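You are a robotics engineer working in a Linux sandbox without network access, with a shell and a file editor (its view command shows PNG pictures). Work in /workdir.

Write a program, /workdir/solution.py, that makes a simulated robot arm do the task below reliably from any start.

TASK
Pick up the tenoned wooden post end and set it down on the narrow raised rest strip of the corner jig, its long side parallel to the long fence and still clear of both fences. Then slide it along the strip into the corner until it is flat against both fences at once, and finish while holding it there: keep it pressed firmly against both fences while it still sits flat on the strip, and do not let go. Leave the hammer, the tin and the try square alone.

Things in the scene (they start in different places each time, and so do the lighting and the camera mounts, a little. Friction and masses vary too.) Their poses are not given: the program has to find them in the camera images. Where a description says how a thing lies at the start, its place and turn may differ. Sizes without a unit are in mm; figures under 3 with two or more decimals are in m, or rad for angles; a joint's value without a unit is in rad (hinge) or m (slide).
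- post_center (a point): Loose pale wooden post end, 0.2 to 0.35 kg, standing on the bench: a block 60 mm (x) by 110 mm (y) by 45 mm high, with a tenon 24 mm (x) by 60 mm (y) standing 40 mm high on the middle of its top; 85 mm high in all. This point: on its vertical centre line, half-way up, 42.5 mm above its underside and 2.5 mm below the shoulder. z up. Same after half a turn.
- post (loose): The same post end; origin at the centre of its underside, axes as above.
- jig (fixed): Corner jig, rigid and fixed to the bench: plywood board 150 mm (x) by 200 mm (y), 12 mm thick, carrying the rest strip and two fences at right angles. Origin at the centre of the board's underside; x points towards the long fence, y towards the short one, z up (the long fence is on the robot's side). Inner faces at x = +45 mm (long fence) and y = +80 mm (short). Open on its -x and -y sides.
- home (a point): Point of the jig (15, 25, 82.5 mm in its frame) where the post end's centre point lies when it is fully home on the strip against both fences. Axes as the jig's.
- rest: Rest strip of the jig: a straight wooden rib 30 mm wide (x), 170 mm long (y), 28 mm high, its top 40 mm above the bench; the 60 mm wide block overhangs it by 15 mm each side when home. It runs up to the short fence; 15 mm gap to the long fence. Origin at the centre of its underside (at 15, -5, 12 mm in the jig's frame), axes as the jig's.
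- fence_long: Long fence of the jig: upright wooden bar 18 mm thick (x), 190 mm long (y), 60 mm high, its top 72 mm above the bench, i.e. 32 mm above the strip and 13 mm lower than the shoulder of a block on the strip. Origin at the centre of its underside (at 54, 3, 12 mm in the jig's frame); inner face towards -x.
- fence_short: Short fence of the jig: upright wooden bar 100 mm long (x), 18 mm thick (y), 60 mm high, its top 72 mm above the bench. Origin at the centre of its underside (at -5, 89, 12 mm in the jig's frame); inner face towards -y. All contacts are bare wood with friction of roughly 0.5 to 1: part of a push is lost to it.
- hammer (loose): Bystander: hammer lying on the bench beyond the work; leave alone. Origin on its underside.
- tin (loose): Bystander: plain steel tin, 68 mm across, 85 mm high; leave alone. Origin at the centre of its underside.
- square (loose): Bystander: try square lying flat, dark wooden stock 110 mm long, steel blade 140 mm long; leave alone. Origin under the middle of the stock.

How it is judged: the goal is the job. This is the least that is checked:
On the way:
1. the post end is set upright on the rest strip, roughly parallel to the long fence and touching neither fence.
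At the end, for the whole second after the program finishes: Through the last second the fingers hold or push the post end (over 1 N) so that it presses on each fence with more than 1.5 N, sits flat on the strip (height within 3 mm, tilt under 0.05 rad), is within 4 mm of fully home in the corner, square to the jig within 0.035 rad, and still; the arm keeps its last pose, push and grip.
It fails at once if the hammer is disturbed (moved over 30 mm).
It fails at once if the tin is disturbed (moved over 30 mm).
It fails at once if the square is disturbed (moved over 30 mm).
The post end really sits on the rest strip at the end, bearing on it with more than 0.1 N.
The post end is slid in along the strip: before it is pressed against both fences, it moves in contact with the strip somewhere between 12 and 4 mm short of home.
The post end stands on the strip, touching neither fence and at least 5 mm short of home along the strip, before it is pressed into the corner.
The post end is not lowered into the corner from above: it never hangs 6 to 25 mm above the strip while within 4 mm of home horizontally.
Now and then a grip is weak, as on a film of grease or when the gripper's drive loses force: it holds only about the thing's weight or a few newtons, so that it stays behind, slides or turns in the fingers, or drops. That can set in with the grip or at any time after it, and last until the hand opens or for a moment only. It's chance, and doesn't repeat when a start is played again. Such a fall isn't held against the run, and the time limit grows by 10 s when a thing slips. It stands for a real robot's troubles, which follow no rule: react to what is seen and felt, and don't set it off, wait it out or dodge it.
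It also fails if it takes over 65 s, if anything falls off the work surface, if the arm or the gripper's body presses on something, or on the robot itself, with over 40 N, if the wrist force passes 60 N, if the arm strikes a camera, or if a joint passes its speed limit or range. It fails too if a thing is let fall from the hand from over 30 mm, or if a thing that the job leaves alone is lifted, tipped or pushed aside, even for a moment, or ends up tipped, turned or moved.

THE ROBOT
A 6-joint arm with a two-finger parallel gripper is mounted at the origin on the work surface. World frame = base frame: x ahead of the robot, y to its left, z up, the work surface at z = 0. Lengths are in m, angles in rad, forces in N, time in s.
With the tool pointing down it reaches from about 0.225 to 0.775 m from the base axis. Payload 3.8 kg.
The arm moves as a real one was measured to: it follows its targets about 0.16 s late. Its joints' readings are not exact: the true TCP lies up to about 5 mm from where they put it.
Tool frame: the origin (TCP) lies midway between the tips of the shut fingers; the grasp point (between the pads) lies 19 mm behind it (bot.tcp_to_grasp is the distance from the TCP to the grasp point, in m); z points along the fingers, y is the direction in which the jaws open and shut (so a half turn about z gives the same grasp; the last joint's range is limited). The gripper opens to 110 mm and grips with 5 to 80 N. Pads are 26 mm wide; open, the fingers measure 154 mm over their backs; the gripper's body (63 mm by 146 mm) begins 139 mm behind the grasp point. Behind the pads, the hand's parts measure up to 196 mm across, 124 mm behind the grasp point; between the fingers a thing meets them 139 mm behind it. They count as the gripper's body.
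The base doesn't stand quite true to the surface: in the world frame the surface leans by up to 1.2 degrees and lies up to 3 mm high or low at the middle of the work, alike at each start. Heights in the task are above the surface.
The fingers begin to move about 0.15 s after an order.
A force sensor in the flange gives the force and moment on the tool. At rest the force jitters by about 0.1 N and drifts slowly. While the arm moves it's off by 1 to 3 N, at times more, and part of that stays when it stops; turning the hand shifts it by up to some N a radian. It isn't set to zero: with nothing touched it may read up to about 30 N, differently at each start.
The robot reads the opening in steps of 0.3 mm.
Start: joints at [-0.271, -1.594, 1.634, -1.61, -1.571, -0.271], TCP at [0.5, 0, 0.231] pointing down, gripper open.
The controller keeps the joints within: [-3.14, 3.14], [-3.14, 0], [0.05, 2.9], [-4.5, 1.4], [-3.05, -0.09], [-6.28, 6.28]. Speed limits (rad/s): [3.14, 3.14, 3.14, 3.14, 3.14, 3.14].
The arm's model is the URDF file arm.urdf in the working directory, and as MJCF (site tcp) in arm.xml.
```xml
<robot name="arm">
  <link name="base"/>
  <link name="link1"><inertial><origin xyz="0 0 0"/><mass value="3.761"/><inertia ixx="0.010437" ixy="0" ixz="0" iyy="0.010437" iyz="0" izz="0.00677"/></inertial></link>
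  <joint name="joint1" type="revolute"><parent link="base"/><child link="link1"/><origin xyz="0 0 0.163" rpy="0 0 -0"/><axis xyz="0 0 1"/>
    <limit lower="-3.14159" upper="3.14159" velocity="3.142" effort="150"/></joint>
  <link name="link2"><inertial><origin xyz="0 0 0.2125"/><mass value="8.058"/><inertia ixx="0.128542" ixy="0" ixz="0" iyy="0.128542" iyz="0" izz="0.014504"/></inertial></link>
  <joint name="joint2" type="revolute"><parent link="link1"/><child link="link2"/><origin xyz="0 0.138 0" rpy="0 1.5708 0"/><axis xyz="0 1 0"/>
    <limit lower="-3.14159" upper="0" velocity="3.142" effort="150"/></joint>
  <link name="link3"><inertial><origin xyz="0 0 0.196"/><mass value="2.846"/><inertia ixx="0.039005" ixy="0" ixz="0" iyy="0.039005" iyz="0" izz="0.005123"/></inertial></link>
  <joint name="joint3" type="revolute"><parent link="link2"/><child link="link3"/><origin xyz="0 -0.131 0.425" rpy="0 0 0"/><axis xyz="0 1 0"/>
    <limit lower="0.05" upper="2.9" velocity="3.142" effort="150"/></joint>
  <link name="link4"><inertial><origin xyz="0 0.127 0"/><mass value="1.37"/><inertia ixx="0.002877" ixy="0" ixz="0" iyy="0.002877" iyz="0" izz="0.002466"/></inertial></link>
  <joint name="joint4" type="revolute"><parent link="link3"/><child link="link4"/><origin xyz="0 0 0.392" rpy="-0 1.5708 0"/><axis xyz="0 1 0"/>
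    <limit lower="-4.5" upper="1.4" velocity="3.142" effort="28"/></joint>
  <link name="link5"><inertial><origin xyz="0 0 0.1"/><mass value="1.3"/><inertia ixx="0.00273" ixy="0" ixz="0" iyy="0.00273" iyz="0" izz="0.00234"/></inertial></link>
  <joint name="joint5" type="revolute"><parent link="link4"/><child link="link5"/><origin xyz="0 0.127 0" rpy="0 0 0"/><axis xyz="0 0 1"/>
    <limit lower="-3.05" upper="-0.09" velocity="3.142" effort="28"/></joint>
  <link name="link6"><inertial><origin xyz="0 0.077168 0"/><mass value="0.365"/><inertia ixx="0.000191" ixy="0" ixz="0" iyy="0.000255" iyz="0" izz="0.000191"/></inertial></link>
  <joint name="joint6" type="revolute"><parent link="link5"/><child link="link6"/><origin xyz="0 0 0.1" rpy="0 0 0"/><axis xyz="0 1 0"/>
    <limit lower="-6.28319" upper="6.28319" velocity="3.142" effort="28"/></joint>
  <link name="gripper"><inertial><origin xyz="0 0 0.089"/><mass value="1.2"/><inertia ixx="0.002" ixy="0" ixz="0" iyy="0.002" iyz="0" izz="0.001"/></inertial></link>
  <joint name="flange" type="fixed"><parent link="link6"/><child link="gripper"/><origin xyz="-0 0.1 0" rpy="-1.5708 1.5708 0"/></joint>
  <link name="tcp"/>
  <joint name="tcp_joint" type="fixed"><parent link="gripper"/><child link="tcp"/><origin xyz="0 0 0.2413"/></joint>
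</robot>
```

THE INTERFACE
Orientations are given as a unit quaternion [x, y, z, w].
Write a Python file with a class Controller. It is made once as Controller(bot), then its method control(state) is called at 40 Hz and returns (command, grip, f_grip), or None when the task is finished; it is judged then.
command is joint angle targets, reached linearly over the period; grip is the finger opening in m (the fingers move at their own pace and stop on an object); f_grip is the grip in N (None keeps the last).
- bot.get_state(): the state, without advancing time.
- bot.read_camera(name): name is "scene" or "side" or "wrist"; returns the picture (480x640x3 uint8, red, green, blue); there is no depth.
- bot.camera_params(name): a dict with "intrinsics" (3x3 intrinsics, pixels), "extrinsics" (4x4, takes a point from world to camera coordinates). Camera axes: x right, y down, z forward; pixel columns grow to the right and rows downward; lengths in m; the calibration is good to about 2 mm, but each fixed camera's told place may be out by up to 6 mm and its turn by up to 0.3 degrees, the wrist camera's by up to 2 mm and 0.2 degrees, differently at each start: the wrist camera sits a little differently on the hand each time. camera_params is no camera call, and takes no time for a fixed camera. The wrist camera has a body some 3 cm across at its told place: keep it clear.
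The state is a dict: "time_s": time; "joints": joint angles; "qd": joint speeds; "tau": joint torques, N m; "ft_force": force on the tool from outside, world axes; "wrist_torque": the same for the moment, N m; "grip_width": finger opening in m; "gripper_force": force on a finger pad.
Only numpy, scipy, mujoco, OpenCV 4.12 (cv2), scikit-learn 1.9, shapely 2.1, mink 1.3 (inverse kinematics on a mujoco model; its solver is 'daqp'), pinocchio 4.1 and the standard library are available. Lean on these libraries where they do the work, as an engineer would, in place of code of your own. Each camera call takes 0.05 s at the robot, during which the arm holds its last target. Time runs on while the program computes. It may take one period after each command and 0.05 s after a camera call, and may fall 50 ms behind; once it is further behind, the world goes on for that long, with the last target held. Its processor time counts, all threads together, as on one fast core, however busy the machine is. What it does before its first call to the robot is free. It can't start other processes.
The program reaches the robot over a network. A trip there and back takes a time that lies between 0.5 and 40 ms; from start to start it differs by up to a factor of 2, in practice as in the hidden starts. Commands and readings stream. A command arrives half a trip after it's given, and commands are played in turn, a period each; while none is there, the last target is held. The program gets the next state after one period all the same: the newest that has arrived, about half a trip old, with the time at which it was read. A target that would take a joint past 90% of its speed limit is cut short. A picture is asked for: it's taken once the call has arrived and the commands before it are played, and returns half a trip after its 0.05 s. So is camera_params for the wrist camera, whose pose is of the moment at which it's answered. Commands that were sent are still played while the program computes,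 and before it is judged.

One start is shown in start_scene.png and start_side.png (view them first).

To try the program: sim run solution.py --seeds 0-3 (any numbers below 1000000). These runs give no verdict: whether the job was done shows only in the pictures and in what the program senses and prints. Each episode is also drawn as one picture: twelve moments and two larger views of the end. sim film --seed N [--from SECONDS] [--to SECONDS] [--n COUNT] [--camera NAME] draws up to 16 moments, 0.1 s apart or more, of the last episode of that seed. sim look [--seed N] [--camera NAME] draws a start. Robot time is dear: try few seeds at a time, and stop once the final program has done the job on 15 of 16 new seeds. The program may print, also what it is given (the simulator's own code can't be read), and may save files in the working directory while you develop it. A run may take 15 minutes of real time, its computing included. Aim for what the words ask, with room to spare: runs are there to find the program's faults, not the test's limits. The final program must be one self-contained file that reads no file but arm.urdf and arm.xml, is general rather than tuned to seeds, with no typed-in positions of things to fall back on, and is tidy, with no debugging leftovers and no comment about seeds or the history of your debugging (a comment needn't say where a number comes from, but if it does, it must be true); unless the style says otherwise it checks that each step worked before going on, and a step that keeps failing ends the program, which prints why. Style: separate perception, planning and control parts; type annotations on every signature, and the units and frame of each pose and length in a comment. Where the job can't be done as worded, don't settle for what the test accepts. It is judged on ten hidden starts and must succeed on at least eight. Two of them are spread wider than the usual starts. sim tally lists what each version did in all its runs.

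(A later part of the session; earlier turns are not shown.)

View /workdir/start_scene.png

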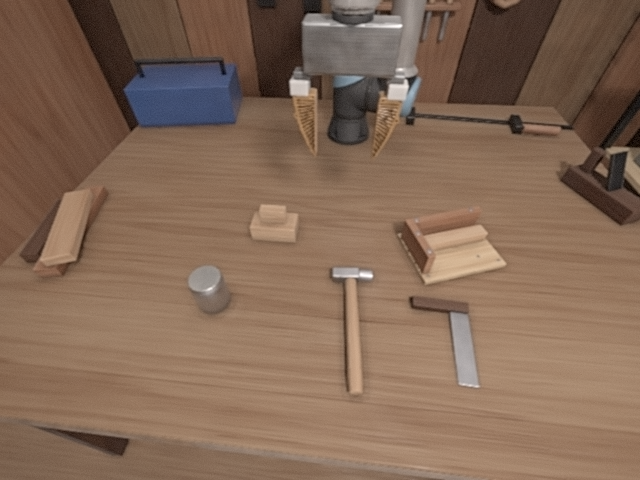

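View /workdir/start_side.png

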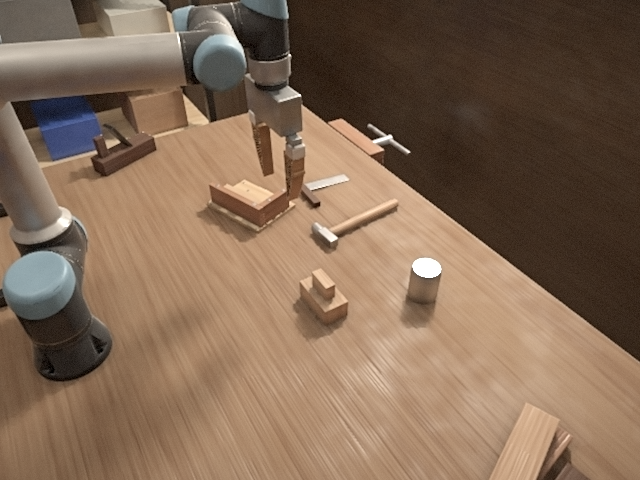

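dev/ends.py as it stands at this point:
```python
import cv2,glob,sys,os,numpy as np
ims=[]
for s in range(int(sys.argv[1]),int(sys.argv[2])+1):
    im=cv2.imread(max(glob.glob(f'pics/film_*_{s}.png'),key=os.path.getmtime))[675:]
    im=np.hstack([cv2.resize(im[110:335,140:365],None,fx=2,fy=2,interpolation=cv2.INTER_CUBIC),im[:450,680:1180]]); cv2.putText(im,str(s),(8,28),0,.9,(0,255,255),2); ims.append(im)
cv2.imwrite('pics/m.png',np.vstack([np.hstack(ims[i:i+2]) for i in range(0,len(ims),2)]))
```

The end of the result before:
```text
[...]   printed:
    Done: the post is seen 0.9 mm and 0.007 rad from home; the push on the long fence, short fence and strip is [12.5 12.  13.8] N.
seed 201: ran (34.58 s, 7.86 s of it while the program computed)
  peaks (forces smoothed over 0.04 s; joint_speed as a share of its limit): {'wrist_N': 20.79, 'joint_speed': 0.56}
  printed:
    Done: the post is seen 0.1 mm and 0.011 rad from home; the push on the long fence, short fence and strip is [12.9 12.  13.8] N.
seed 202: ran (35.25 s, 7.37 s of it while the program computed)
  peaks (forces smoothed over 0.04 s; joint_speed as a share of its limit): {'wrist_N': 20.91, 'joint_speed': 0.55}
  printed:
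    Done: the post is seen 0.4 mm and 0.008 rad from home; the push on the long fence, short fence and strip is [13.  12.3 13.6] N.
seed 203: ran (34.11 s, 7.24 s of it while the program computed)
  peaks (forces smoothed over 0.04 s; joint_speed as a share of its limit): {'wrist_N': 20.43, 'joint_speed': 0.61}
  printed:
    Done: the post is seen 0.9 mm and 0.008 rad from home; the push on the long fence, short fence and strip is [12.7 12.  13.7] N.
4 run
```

```bash
cd /workdir; sim run solution.py --seeds 204-207 | grep -v drawn; python3 dev/ends.py 200 207
```

View /workdir/pics/m.png

```text
seed 204: ran (36.02 s, 7.86 s of it while the program computed)
  peaks (forces smoothed over 0.04 s; joint_speed as a share of its limit): {'wrist_N': 20.48, 'joint_speed': 0.63}
  printed:
    Done: the post is seen 1.6 mm and 0.007 rad from home; the push on the long fence, short fence and strip is [12.4 12.1 13.3] N.
seed 205: ran (35.3 s, 7.63 s of it while the program computed)
  peaks (forces smoothed over 0.04 s; joint_speed as a share of its limit): {'wrist_N': 21.06, 'joint_speed': 0.62}
  printed:
    Done: the post is seen 1.4 mm and 0.014 rad from home; the push on the long fence, short fence and strip is [12.6 12.  13.8] N.
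seed 206: ran (43.95 s, 9.03 s of it while the program computed)
  peaks (forces smoothed over 0.04 s; joint_speed as a share of its limit): {'wrist_N': 22.11, 'joint_speed': 0.62}
  printed:
    Trying again at 24.9 s: the grip went weak.
    Done: the post is seen 1.1 mm and 0.018 rad from home; the push on the long fence, short fence and strip is [12.9 11.7 13.6] N.
seed 207: ran (34.79 s, 7.91 s of it while the program computed)
  peaks (forces smoothed over 0.04 s; joint_speed as a share of its limit): {'wrist_N': 20.9, 'joint_speed': 0.55}
  printed:
    Done: the post is seen 0.9 mm and 0.008 rad from home; the push on the long fence, short fence and strip is [12.8 12.1 13.9] N.
4 run
```

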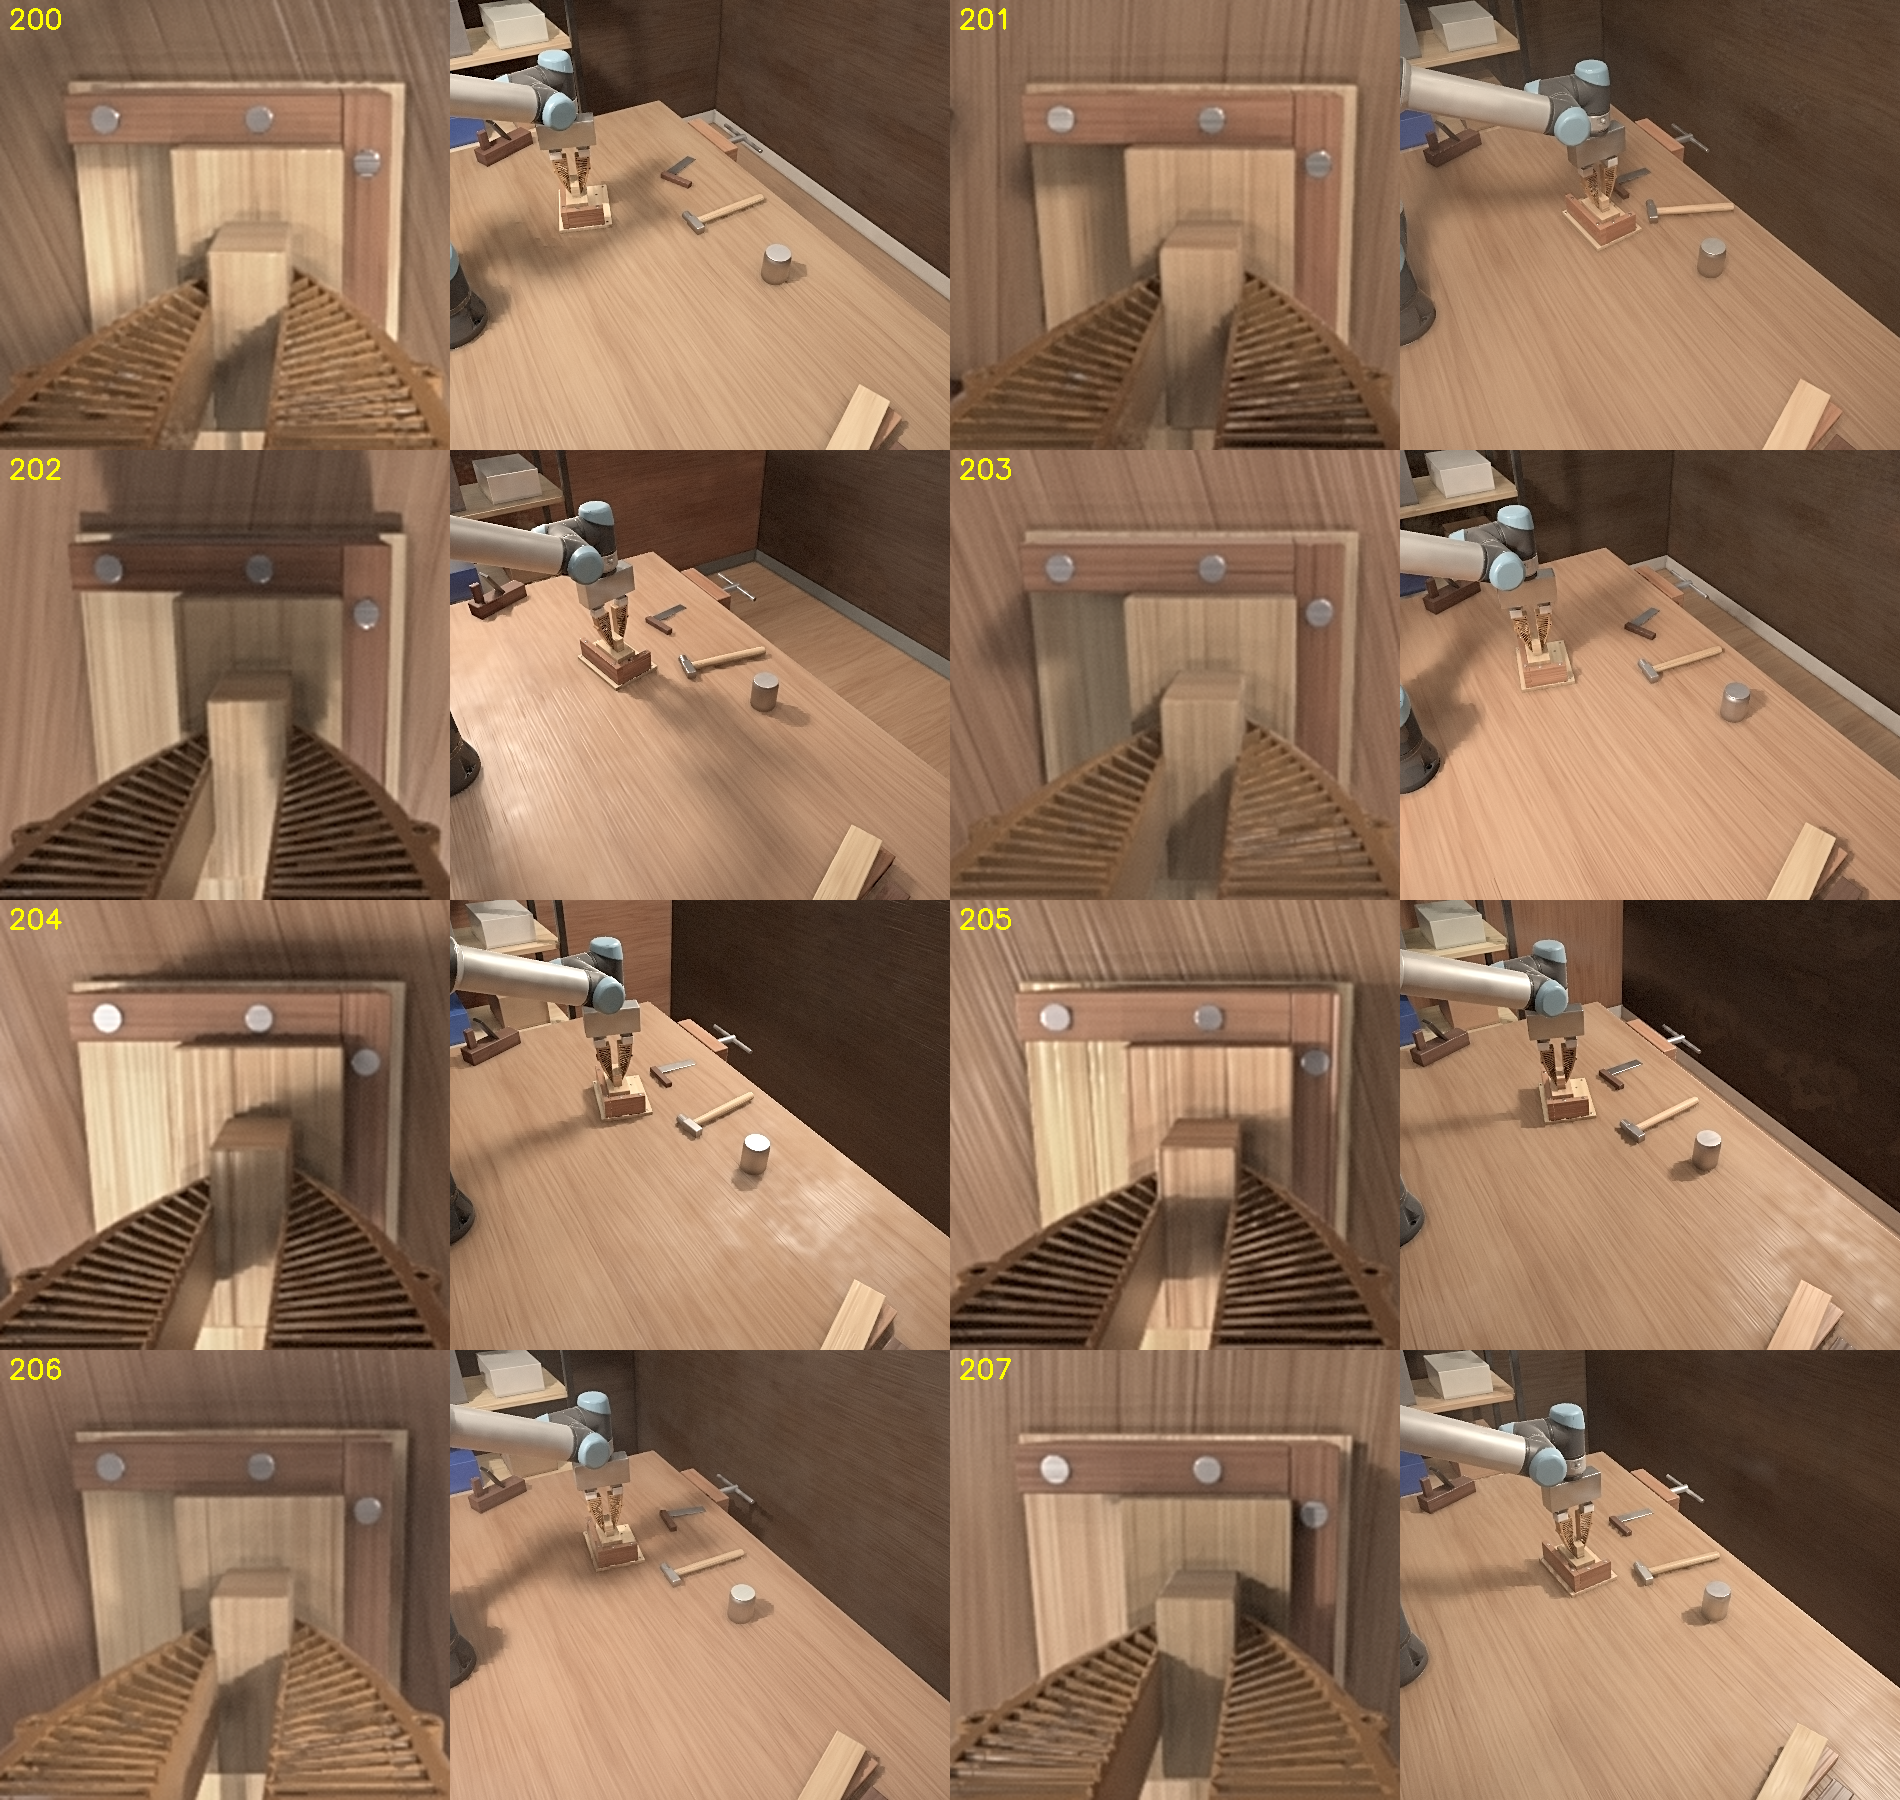

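```bash
cd /workdir; sim run solution.py --seeds 208-211 | grep -v drawn; sim run solution.py --seeds 212-215 | grep -v drawn; python3 dev/ends.py 208 215; cp $(sim film --seed 201 --from 22 --to 34.5 --n 12 --camera wrist | awk '{print $2}') pics/p.png; sim tally
```

View /workdir/pics/m.png

View /workdir/pics/p.png

```text
seed 208: ran (34.5 s, 7.76 s of it while the program computed)
  peaks (forces smoothed over 0.04 s; joint_speed as a share of its limit): {'wrist_N': 21.11, 'joint_speed': 0.6}
  printed:
    Done: the post is seen 0.6 mm and 0.010 rad from home; the push on the long fence, short fence and strip is [12.9 12.4 13.9] N.
seed 209: ran (34.93 s, 7.36 s of it while the program computed)
  peaks (forces smoothed over 0.04 s; joint_speed as a share of its limit): {'wrist_N': 21.03, 'joint_speed': 0.6}
  printed:
    Done: the post is seen 0.8 mm and 0.007 rad from home; the push on the long fence, short fence and strip is [12.5 12.1 13.5] N.
seed 210: ran (34.49 s, 7.62 s of it while the program computed)
  peaks (forces smoothed over 0.04 s; joint_speed as a share of its limit): {'wrist_N': 20.49, 'joint_speed': 0.55}
  printed:
    Done: the post is seen 1.0 mm and 0.004 rad from home; the push on the long fence, short fence and strip is [12.6 12.  13.5] N.
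seed 211: ran (36.12 s, 7.38 s of it while the program computed)
  peaks (forces smoothed over 0.04 s; joint_speed as a share of its limit): {'wrist_N': 21.33, 'joint_speed': 0.61}
  printed:
    Done: the post is seen 0.4 mm and 0.015 rad from home; the push on the long fence, short fence and strip is [12.6 12.2 13.6] N.
4 run
seed 212: ran (34.58 s, 7.28 s of it while the program computed)
  peaks (forces smoothed over 0.04 s; joint_speed as a share of its limit): {'wrist_N': 20.82, 'joint_speed': 0.41}
  printed:
    Done: the post is seen 1.1 mm and 0.018 rad from home; the push on the long fence, short fence and strip is [12.7 12.2 13.7] N.
seed 213: ran (34.69 s, 7.25 s of it while the program computed)
  peaks (forces smoothed over 0.04 s; joint_speed as a share of its limit): {'wrist_N': 20.79, 'joint_speed': 0.44}
  printed:
    Done: the post is seen 0.9 mm and 0.009 rad from home; the push on the long fence, short fence and strip is [12.9 12.4 13.6] N.
seed 214: ran (34.17 s, 7.19 s of it while the program computed)
  peaks (forces smoothed over 0.04 s; joint_speed as a share of its limit): {'wrist_N': 20.19, 'joint_speed': 0.53}
  printed:
    Done: the post is seen 1.2 mm and 0.011 rad from home; the push on the long fence, short fence and strip is [13.  12.2 13.8] N.
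seed 215: ran (34.43 s, 7.48 s of it while the program computed)
  peaks (forces smoothed over 0.04 s; joint_speed as a share of its limit): {'wrist_N': 21.13, 'joint_speed': 0.53}
  printed:
    Done: the post is seen 0.8 mm and 0.016 rad from home; the push on the long fence, short fence and strip is [12.9 12.2 13.6] N.
4 run
versions 1-1: 1 runs
version 2, dev/grab.py: 21 runs, on seeds 2-7,20-33,105; peak wrist force 0 N, highest fall 0 mm, largest shift of a thing to be left alone 0 mm
version 3, dev/probe.py: 2 runs, on seeds 1; peak wrist force 30 N, highest fall 0 mm, largest shift of a thing to be left alone 0 mm
version 4, dev/inst.py: 2 runs, on seeds 1-2; peak wrist force 20 N, highest fall 0 mm, largest shift of a thing to be left alone 0 mm
version 5, dev/inst.py: 4 runs, on seeds 3-6; peak wrist force 22 N, highest fall 0 mm, largest shift of a thing to be left alone 0 mm
version 6, dev/inst.py: 4 runs, on seeds 4-7; peak wrist force 39 N, highest fall 60 mm, largest shift of a thing to be left alone 1 mm
version 7, dev/inst.py: 3 runs, on seeds 5-7; peak wrist force 25 N, highest fall 44 mm, largest shift of a thing to be left alone 0 mm
version 8, dev/inst.py: 1 runs, on seeds 7; peak wrist force 4 N, highest fall 10 mm, largest shift of a thing to be left alone 0 mm
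version 9, dev/inst.py: 1 runs, on seeds 7; peak wrist force 4 N, highest fall 18 mm, largest shift of a thing to be left alone 9 mm
version 10, dev/inst.py: 1 runs, on seeds 7; peak wrist force 4 N, highest fall 14 mm, largest shift of a thing to be left alone 0 mm
version 11, dev/inst.py: 1 runs, on seeds 7; peak wrist force 14 N, highest fall 11 mm, largest shift of a thing to be left alone 10 mm
version 12, solution.py: 8 runs, on seeds 100-107; peak wrist force 22 N, highest fall 0 mm, largest shift of a thing to be left alone 0 mm
version 13, solution.py as it stands: 17 runs, on seeds 105,200-215; peak wrist force 22 N, highest fall 0 mm, largest shift of a thing to be left alone 0 mm
```

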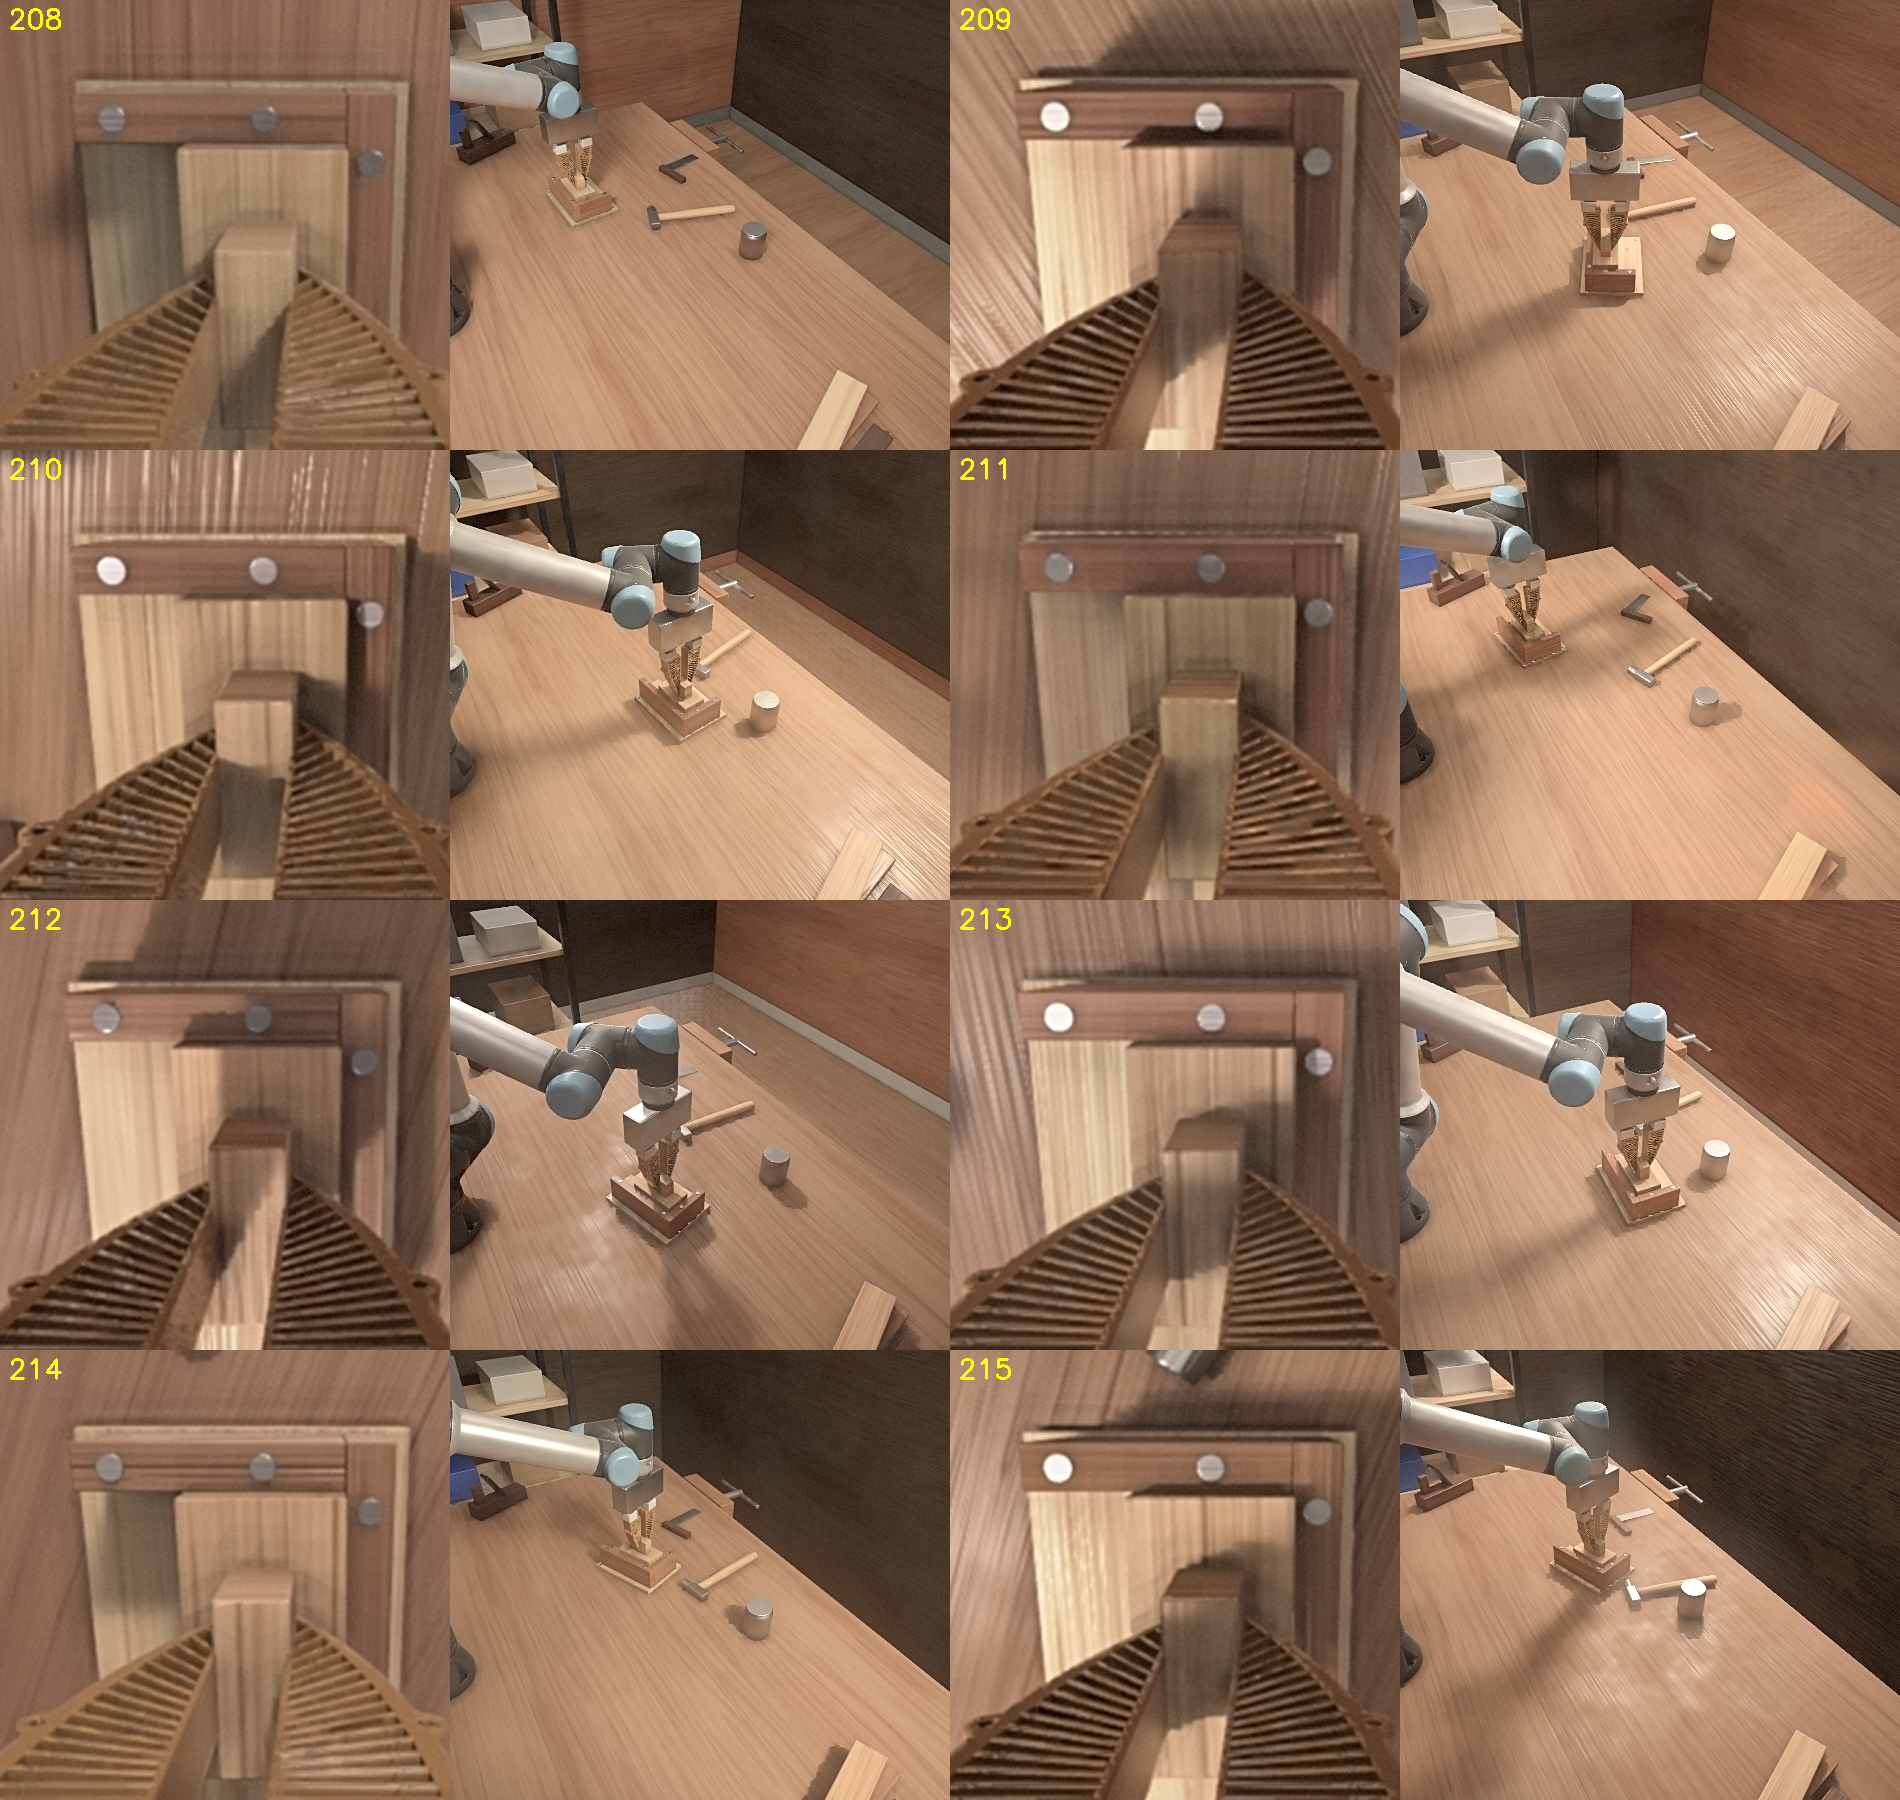

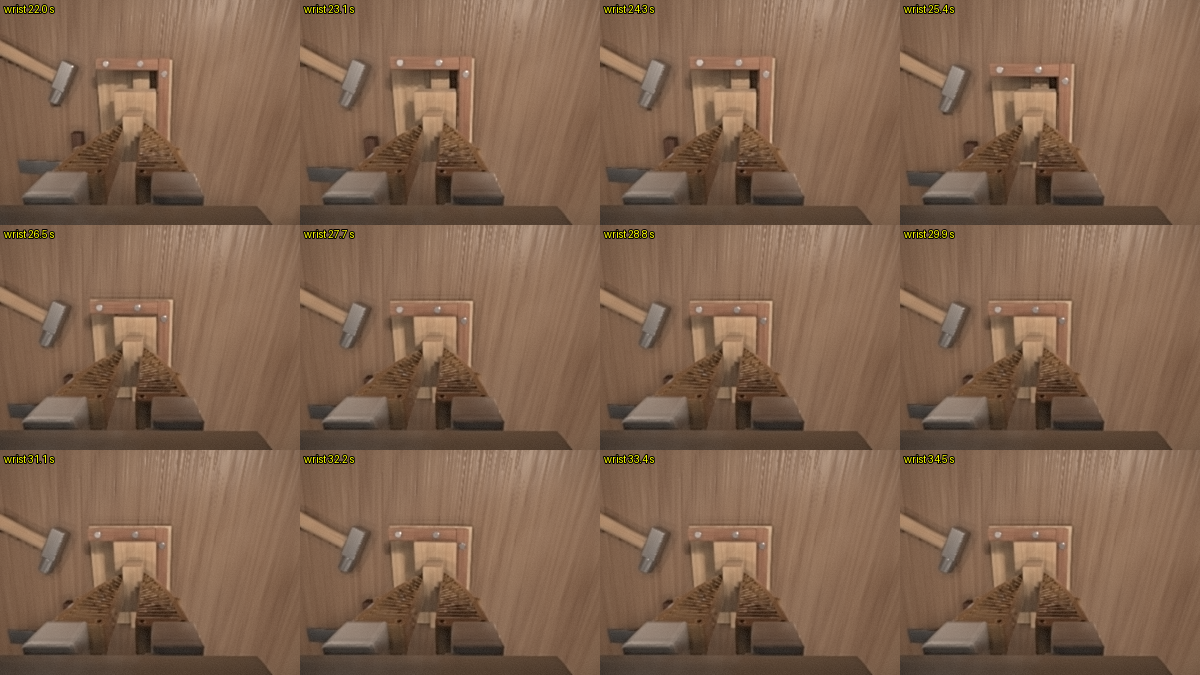

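```bash
cd /workdir; cp $(sim film --seed 7 --from 26 --to 37 --n 16 --camera side | awk '{print $2}') pics/p.png; cp $(sim film --seed 7 --from 15.5 --to 38 --n 16 --camera scene | awk '{print $2}') pics/m.png
```

View /workdir/pics/p.png

View /workdir/pics/m.png

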